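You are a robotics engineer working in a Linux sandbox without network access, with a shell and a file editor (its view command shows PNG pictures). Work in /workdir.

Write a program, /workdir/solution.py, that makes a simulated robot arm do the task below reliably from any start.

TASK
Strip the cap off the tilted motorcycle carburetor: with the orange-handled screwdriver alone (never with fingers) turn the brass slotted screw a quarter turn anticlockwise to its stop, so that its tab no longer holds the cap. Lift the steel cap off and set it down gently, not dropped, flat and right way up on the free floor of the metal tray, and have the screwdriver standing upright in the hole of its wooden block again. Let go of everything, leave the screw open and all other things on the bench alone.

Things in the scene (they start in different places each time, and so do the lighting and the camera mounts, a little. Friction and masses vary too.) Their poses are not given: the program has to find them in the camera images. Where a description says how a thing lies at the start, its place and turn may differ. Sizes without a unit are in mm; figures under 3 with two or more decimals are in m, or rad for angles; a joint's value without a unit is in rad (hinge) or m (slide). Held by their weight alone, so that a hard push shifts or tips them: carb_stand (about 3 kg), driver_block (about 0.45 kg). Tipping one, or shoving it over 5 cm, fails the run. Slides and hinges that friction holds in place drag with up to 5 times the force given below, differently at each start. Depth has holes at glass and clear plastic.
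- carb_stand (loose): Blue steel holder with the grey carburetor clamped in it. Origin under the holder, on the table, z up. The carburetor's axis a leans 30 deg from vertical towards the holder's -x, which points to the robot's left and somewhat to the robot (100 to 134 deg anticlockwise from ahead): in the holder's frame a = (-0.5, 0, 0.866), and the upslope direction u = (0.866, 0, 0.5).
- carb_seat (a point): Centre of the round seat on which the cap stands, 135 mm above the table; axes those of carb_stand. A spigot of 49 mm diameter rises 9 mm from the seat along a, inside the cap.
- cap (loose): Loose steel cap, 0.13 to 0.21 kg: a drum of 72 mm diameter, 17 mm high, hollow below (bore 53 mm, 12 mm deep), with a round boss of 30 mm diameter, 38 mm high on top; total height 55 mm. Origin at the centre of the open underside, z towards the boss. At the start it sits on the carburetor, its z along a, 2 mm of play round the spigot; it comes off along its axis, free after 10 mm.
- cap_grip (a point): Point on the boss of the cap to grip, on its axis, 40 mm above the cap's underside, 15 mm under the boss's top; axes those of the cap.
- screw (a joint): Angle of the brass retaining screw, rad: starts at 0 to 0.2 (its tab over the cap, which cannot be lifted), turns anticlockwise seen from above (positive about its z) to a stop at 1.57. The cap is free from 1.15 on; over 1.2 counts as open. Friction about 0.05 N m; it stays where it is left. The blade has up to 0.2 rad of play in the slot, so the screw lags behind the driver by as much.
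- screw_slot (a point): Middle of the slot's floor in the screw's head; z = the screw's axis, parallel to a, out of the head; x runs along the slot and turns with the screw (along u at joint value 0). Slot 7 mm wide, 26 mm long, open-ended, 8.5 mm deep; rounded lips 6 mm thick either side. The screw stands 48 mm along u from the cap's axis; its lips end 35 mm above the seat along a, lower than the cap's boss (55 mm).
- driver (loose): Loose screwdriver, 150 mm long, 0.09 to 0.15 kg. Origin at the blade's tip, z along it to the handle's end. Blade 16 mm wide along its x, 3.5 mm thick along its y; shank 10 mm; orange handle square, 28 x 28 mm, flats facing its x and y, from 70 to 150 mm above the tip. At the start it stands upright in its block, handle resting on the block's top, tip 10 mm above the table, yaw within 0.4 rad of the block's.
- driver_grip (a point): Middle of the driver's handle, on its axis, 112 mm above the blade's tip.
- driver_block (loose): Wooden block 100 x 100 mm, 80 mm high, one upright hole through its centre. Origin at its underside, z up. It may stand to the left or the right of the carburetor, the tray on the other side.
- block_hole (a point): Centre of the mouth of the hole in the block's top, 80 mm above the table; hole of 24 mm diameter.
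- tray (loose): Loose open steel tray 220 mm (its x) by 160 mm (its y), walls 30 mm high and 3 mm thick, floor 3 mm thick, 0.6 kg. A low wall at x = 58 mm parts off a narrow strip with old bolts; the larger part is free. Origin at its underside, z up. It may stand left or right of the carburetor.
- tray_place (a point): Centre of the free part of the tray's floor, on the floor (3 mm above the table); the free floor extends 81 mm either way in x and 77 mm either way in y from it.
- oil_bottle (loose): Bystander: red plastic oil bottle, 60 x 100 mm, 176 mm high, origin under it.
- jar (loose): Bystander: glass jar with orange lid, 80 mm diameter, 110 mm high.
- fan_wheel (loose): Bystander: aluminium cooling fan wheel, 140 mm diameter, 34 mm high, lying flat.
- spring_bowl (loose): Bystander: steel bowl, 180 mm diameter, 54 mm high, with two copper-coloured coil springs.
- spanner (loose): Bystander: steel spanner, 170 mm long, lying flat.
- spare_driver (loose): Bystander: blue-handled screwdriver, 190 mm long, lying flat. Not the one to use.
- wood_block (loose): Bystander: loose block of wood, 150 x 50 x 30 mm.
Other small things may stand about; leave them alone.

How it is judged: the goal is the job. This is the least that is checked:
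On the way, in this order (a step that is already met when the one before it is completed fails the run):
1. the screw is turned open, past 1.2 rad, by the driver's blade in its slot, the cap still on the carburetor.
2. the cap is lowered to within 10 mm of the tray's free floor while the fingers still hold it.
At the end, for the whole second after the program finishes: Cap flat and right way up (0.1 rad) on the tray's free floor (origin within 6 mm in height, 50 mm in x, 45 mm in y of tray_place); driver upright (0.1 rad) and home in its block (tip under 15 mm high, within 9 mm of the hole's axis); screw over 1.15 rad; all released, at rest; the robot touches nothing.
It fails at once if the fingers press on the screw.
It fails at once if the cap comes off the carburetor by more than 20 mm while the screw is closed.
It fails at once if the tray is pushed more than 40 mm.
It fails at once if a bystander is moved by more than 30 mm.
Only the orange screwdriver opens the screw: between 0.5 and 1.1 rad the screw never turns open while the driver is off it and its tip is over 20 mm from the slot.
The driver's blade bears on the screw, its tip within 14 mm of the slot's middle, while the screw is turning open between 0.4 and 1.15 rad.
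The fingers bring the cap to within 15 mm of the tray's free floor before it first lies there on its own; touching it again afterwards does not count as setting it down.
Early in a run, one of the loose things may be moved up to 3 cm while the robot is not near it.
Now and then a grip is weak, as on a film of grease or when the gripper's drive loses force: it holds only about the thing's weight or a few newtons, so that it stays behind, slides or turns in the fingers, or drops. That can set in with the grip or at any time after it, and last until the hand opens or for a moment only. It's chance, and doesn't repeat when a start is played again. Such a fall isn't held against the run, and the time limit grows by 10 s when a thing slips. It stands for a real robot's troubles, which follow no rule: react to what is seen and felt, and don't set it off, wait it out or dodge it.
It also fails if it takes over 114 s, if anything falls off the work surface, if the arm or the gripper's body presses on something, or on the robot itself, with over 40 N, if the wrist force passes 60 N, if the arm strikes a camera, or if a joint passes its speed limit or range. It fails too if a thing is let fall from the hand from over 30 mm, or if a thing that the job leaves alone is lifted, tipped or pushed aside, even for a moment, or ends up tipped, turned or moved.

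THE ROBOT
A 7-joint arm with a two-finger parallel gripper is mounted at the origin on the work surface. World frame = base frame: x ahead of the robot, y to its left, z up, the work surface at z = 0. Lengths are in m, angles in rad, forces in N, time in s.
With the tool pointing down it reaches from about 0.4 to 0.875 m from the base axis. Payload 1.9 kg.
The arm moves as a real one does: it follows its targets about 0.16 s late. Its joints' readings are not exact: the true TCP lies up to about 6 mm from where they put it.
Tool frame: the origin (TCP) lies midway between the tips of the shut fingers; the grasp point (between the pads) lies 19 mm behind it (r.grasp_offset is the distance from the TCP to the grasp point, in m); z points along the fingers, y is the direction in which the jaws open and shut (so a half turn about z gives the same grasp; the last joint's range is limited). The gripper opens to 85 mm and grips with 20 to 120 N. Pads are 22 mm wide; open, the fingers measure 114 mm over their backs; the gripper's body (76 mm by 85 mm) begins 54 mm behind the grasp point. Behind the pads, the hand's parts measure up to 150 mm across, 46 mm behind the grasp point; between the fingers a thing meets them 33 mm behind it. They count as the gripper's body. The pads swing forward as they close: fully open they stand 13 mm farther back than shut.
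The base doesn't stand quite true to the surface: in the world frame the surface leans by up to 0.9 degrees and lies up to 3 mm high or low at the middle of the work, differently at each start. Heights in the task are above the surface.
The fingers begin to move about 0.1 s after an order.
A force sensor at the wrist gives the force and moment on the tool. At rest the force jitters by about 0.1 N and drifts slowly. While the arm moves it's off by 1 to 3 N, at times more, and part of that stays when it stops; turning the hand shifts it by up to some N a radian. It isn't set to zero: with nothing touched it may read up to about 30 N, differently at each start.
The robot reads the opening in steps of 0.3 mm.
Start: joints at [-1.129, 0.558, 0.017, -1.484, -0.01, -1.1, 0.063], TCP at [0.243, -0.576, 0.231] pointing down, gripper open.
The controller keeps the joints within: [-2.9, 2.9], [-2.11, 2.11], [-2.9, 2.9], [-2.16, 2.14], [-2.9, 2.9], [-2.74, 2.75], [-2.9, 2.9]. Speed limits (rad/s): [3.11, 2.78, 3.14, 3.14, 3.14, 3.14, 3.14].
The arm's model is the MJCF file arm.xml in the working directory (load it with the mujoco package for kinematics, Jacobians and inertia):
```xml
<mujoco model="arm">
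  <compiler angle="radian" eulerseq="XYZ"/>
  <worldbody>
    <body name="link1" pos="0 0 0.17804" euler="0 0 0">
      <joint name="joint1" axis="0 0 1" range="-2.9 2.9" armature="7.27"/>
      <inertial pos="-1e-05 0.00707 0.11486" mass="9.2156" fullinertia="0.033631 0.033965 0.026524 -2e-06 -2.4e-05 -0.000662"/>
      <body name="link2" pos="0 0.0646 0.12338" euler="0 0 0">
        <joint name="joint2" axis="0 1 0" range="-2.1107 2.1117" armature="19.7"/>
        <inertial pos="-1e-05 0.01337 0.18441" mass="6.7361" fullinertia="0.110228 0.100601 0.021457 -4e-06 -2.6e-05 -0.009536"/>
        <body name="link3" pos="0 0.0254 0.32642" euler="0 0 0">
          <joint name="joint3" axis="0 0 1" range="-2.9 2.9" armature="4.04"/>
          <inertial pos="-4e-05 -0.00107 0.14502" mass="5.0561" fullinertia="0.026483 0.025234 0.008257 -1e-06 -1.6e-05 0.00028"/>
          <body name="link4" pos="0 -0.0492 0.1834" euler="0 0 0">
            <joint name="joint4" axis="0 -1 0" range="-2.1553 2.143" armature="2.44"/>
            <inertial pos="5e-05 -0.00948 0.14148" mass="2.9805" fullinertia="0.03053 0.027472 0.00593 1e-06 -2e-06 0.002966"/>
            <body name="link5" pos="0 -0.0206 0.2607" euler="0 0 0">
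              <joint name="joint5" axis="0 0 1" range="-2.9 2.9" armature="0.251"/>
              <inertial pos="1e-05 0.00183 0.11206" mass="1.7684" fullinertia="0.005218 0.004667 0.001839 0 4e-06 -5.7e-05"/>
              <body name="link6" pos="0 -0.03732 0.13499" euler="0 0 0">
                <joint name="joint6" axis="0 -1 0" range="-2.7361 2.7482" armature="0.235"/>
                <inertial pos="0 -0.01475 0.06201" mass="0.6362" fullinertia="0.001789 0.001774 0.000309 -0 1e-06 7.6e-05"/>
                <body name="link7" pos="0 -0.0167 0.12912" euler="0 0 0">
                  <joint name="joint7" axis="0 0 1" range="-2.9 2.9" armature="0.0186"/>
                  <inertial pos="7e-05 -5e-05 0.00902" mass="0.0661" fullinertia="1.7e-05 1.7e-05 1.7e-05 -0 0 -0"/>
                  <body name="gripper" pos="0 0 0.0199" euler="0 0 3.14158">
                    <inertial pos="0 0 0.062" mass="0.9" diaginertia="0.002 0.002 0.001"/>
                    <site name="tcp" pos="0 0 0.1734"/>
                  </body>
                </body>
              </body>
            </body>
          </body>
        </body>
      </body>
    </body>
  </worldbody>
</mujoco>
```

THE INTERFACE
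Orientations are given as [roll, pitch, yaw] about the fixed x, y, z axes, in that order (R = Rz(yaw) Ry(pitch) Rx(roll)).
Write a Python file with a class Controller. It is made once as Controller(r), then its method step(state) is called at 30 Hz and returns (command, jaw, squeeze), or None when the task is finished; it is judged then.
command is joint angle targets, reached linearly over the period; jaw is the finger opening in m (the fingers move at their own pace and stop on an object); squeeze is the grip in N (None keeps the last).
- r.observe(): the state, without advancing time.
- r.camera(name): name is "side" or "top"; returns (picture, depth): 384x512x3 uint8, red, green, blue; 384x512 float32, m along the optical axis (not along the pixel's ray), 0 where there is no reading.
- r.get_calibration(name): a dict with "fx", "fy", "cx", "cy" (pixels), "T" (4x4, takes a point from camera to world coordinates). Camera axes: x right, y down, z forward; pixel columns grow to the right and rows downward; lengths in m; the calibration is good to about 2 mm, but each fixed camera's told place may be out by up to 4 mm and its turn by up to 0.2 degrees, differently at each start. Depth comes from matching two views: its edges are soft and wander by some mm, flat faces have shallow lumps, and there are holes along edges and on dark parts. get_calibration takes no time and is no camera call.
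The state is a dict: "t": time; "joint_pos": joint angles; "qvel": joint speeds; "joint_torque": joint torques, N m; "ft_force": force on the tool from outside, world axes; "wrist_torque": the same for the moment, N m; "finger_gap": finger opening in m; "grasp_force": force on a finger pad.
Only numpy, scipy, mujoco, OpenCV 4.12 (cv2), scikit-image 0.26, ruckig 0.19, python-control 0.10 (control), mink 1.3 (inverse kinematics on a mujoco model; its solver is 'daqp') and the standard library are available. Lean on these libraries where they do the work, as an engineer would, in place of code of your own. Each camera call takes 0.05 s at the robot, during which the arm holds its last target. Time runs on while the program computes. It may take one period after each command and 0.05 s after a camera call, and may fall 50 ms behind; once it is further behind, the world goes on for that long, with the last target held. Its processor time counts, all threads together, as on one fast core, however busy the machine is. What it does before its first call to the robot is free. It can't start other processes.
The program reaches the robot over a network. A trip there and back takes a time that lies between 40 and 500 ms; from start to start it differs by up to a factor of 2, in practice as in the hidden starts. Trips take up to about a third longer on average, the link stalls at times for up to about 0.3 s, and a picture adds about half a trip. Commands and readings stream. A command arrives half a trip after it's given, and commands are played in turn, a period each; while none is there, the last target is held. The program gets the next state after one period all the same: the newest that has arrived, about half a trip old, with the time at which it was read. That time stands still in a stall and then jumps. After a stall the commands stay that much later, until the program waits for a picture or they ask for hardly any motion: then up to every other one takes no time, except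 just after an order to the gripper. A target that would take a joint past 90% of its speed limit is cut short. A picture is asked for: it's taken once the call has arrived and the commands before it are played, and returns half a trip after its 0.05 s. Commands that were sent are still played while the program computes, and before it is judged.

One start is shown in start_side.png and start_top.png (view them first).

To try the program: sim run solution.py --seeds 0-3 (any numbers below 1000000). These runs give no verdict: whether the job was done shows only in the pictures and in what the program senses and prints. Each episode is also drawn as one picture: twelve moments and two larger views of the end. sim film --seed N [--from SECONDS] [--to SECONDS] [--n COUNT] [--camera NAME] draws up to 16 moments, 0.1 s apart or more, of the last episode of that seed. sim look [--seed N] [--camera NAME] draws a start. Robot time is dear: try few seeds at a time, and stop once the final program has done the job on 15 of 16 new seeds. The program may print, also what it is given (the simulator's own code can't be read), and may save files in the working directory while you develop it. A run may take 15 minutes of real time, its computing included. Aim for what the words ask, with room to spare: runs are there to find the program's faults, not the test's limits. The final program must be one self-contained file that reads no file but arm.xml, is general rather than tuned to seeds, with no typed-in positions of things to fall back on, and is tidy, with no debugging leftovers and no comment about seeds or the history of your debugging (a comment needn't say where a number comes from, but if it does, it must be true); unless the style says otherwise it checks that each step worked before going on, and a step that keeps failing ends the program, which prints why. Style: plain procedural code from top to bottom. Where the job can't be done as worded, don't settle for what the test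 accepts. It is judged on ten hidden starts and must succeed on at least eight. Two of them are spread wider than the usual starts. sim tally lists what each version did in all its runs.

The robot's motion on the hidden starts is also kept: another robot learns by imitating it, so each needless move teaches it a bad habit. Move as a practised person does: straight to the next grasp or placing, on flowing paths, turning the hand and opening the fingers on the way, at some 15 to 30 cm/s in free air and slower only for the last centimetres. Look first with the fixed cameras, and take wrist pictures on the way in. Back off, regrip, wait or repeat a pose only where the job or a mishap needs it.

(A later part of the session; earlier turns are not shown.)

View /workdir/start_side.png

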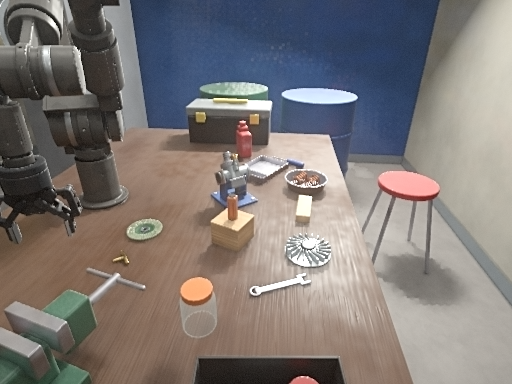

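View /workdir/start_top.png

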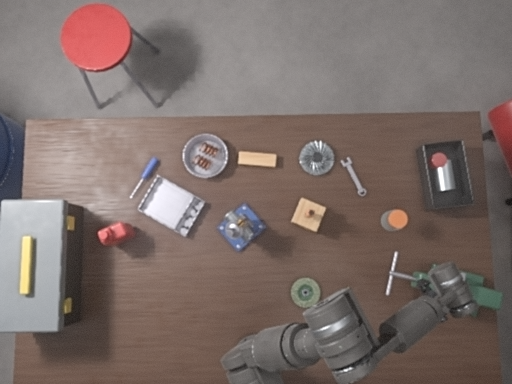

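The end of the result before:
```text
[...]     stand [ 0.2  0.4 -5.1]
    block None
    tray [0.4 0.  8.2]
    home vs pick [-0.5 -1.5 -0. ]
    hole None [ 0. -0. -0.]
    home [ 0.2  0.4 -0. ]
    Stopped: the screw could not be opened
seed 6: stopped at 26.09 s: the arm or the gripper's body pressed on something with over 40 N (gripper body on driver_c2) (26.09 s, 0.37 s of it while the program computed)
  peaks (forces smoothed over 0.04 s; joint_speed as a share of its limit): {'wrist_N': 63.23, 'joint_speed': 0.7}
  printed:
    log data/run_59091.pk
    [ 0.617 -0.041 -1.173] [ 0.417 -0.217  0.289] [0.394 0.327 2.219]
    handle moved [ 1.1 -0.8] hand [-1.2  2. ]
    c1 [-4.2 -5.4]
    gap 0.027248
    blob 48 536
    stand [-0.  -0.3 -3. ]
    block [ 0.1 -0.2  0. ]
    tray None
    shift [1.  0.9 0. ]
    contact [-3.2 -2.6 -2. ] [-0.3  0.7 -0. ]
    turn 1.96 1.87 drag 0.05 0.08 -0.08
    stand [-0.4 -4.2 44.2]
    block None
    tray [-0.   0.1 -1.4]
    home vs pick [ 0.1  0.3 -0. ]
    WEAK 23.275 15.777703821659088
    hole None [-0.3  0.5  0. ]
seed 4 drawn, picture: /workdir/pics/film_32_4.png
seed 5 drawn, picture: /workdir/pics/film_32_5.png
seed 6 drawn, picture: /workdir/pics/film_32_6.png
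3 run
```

```bash
cd /workdir; python plot2.py 59091 enter_hole/move,return_driver pics/p1.png 21; python - <<'E'
import re
s=open('plot2.py').read().replace("S=[s for s in S if s['t']>float(sys.argv[4])]","S=[s for s in S if float(sys.argv[4])<s['t']<float((sys.argv+[999])[5])]")
open('plot2.py','w').write(s)
E
python plot2.py 86924 lower_blade,turn_screw pics/p2.png 0 26; python t5.py 86924 59091; python pk.py 59091
```

View /workdir/pics/p1.png

View /workdir/pics/p2.png

View /workdir/pics/z0.png

```text
59091
      0.0  3.0 F  3.8 qv 0.55 open_screw/pick_driver/move
      3.0  0.1 F  3.7 qv 0.52 open_screw/pick_driver/wait
      3.1  2.4 F  4.1 qv 0.40 open_screw/pick_driver
      5.6  0.1 F  3.9 qv 0.07 open_screw/pick_driver/wait
      5.7  0.4 F  4.2 qv 0.06 open_screw/pick_driver/grip
      6.1  2.9 F 17.2 qv 2.20 open_screw/carry_to_screw/move
      9.1  0.1 F  2.6 qv 0.28 open_screw/carry_to_screw/wait
      9.2  1.2 F  2.3 qv 0.10 open_screw/insert_blade/lower_blade/move
     10.5  2.7 F  2.6 qv 0.10 open_screw/insert_blade/lower_blade/press
     13.2  5.2 F 20.2 qv 0.58 open_screw/turn_screw
     18.5  1.0 F 11.7 qv 0.46 open_screw/turn_screw/move
     19.5  4.0 F  5.9 qv 0.84 open_screw/return_driver/enter_hole/move
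     23.5  1.8 F  4.4 qv 0.10 open_screw/return_driver/enter_hole/press
     25.3  0.6 F 49.1 qv 0.06 open_screw/return_driver/move
```

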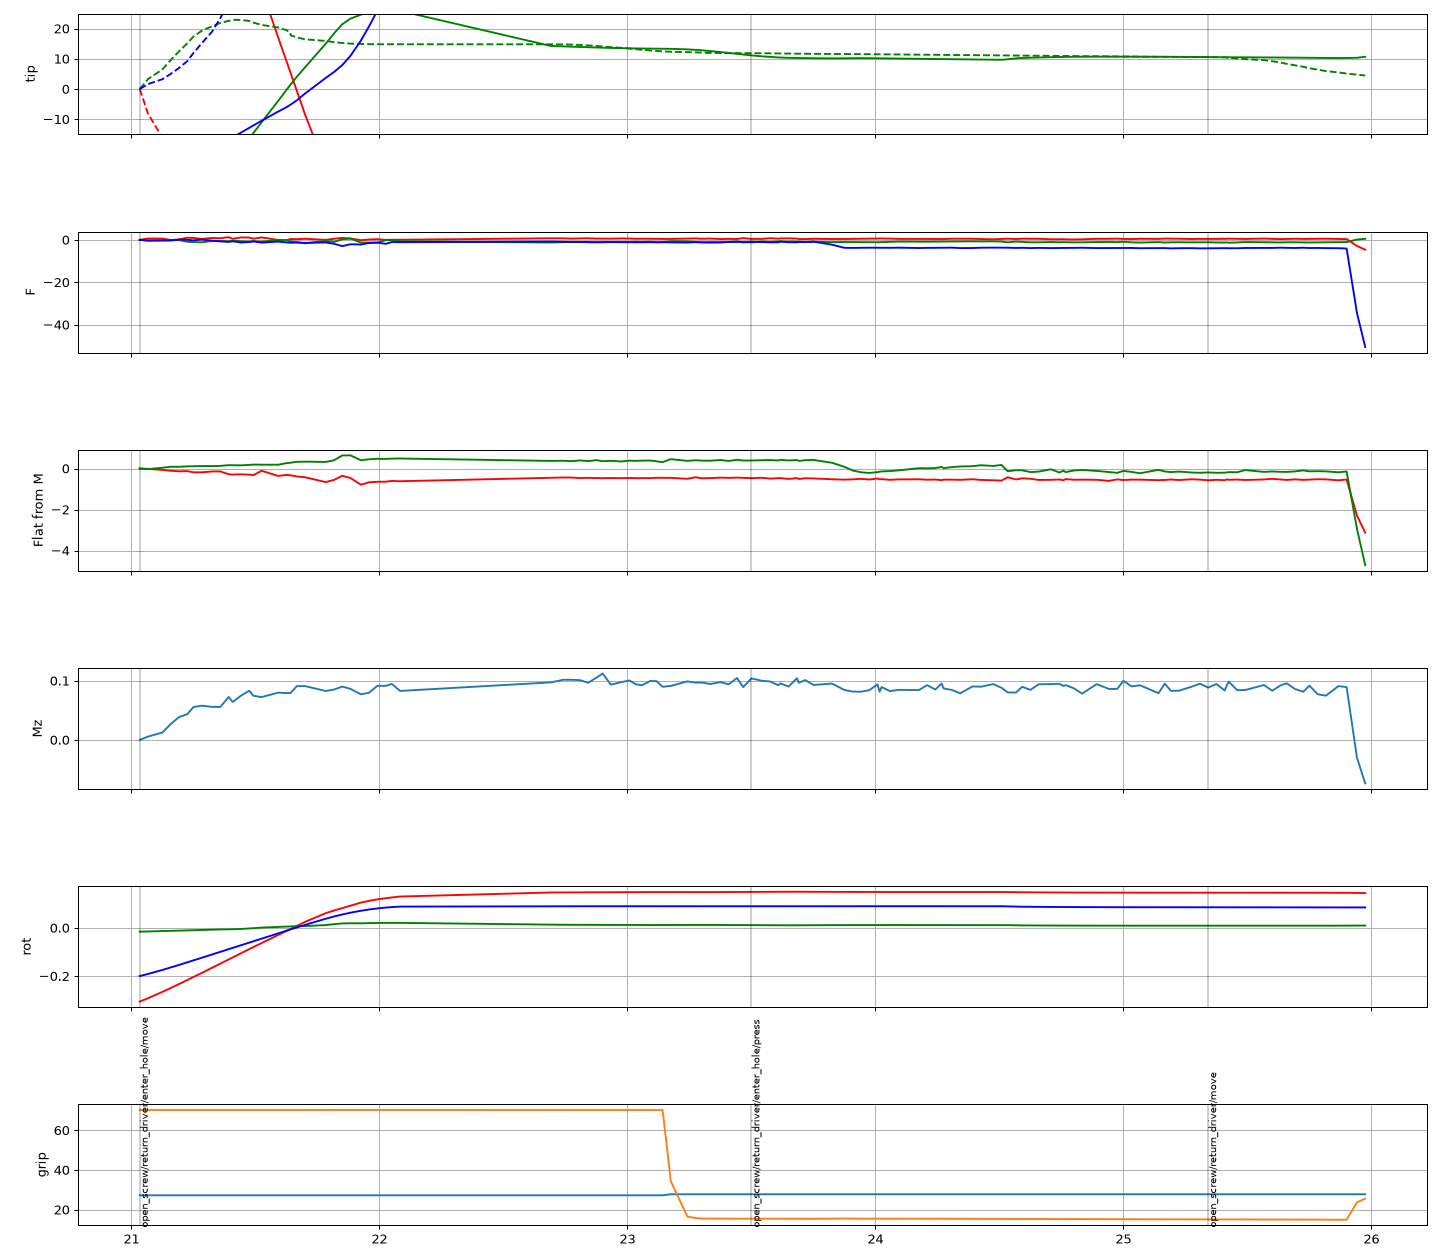

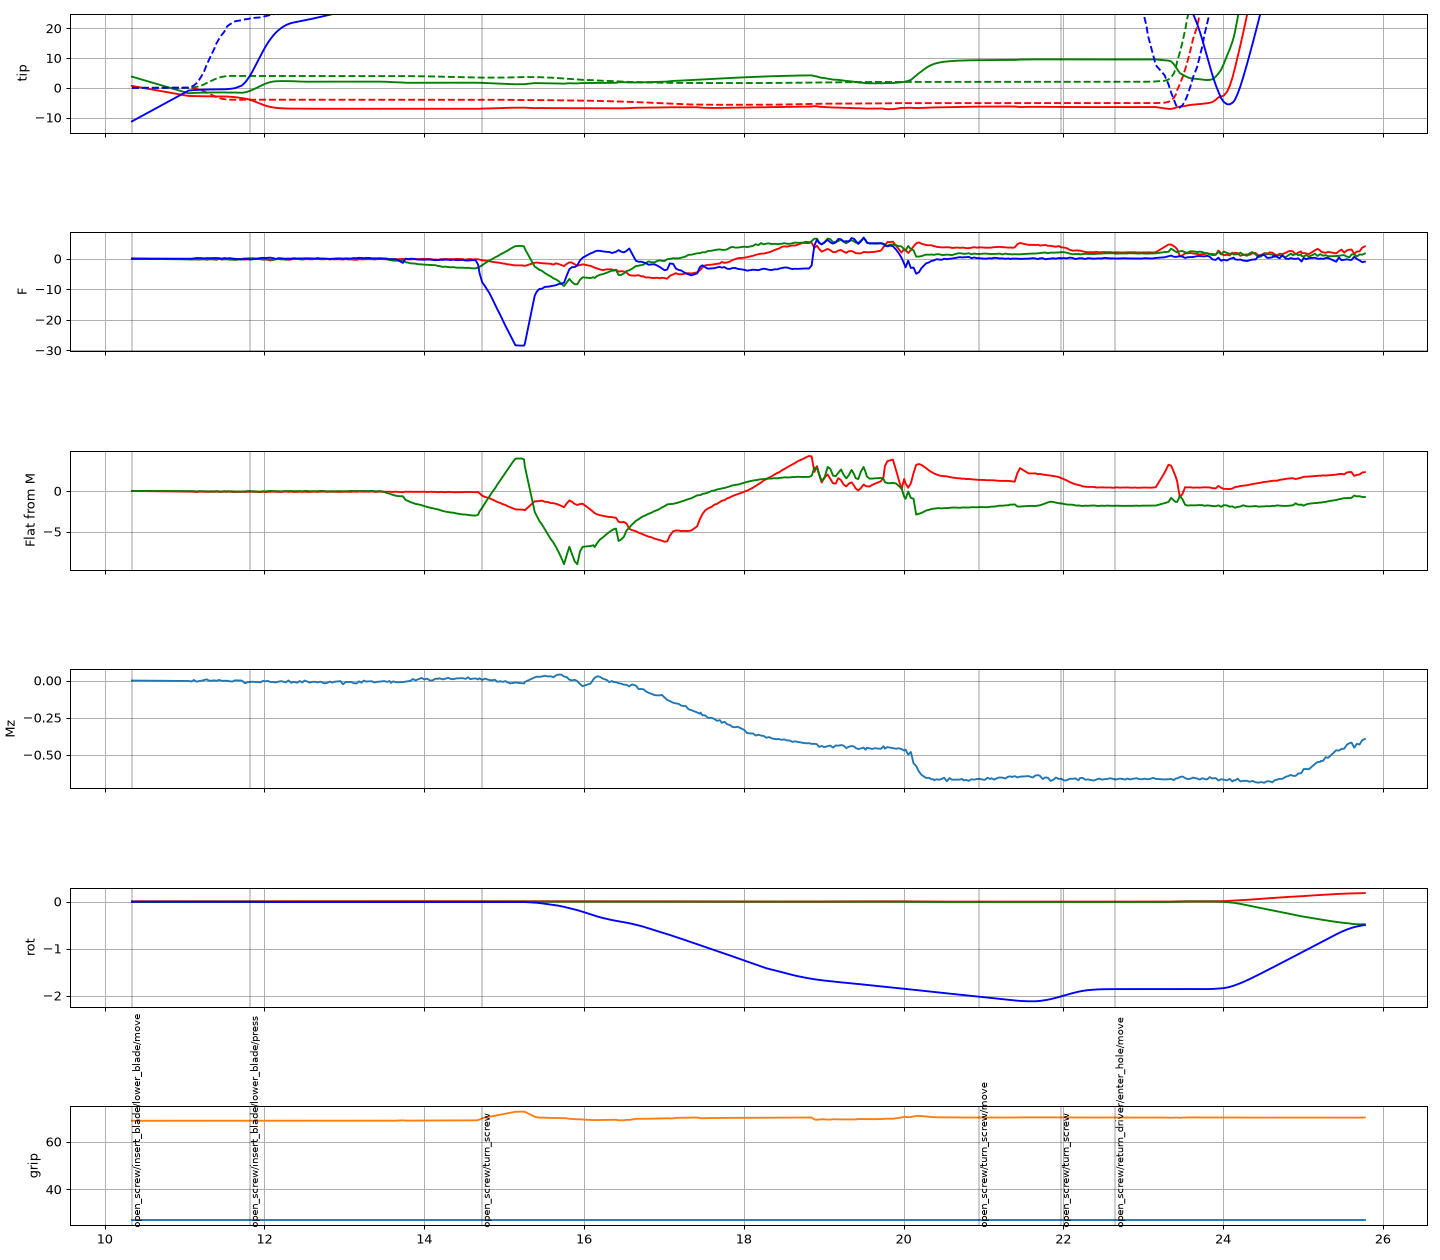

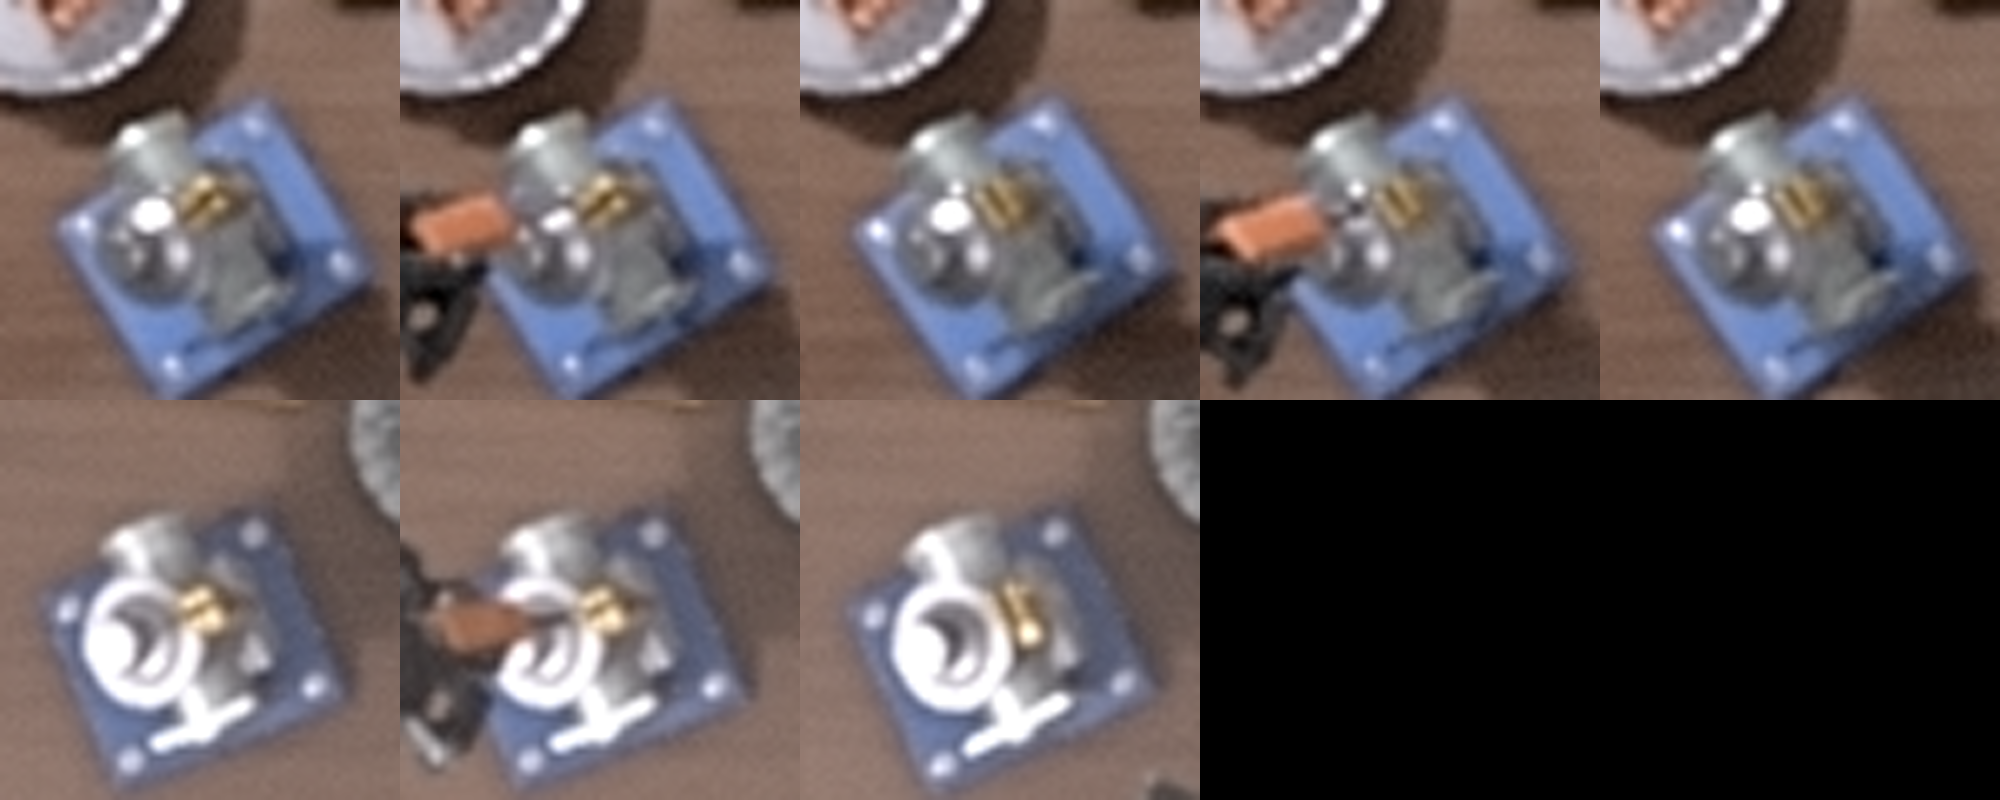

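```bash
cd /workdir; python - <<'E'
from rd import read
import numpy as np
for n in ('62448','86924','59091'):
    S=read(n)['steps']; print(n,[round(s['grasp_force'],1) for s in S if s['where'].endswith('enter_hole/press')][::25])
from ed import *
rep("def passes_carb",'''def screw_angle(top):
    """The screw's angle as the top camera sees it: the slot is a dark line between two bright lips."""
    seat, axis, upslope = carb_frame()
    head = seat + SCREW_FROM_CAP * upslope + (SLOT_FLOOR + 0.006) * axis
    shade = np.log(top.rgb[..., :2].sum(-1) + 20)
    brass = np.clip((top.rgb[..., 0] - top.rgb[..., 2]) / 20, 0, 1)
    angles, scores = np.arange(-0.3, 1.9, 0.05), []
    for angle in angles:
        along = turn(axis, angle) @ upslope
        lines = head + np.arange(-0.009, 0.0091, 0.0005)[:, None, None] * np.cross(axis, along)
        profile = sample(top, shade, lines + np.linspace(-0.009, 0.009, 10)[:, None] * along).mean(1)
        scores.append(((profile[:-26] + profile[26:]) / 2 - profile[13:-13]).max())
    print('slot', round(angles[np.argmax(scores)], 2), round(max(scores), 2), round(scores[8], 2), round(scores[37], 2))  #DBG
    return angles[np.argmax(scores)]


def passes_carb''')
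s=__import__('ed').s
import ed; ed.rep("    brass = np.clip((top.rgb[..., 0] - top.rgb[..., 2]) / 20, 0, 1)\n",""); save()
E
cat > t9.py <<'E'
from off import *
from common import load
load_arm(); bot.r=FR()
for i in range(12):
    D=load(i); bot.r.q=[dict(im=D[c+'_im1'],d=D[c+'_d1'],cal=dict(zip(('fx','fy','cx','cy'),D[c+'_K']),T=D[c+'_T']),name=c) for c in ('top','side')]; p=bot.r.q[0]; survey(); screw_angle(V(p))
import io,contextlib
for n in ('47743','22257','40619','46842','62448','86924','59091'):
    L=setup(n); print(n)
    for p in L['pics'][2:]:
        if p['name']=='top' and p['rot'][2,2]<-.95:
            v=V(p); scene.block_fresh=False
            with contextlib.redirect_stdout(io.StringIO()): follow_things(v)
            screw_angle(v)
E
python t9.py
```

```text
62448 [70.1, 70.2, 70.2]
86924 [70.1, 70.1, 70.1, 68.8, 68.8]
59091 [15.5, 15.4, 15.2]
slot -0.0 0.33 0.32 0.03
slot -0.05 0.36 0.35 0.06
slot 0.15 0.4 0.4 0.02
slot 0.05 0.42 0.41 0.07
slot -0.05 0.47 0.45 0.11
slot -0.0 0.32 0.32 0.01
slot 0.1 0.36 0.36 0.11
slot -0.1 0.33 0.31 0.05
slot -0.0 0.45 0.43 0.05
slot 0.15 0.55 0.55 -0.01
slot 0.1 0.46 0.46 0.11
slot 0.05 0.34 0.33 0.04
47743
slot 1.6 0.26 0.0 0.26
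slot 1.7 0.27 0.01 0.26
22257
slot 1.7 0.31 0.07 0.29
slot 1.45 0.27 0.05 0.26
40619
slot 1.6 0.34 0.02 0.34
slot 1.55 0.33 -0.03 0.33
46842
slot 1.55 0.36 -0.01 0.36
slot 1.55 0.31 -0.0 0.31
62448
slot 1.65 0.33 0.0 0.33
slot 1.65 0.32 0.02 0.32
86924
slot 1.55 0.24 0.03 0.24
slot 1.55 0.24 0.03 0.24
59091
slot 1.55 0.36 0.03 0.36
```

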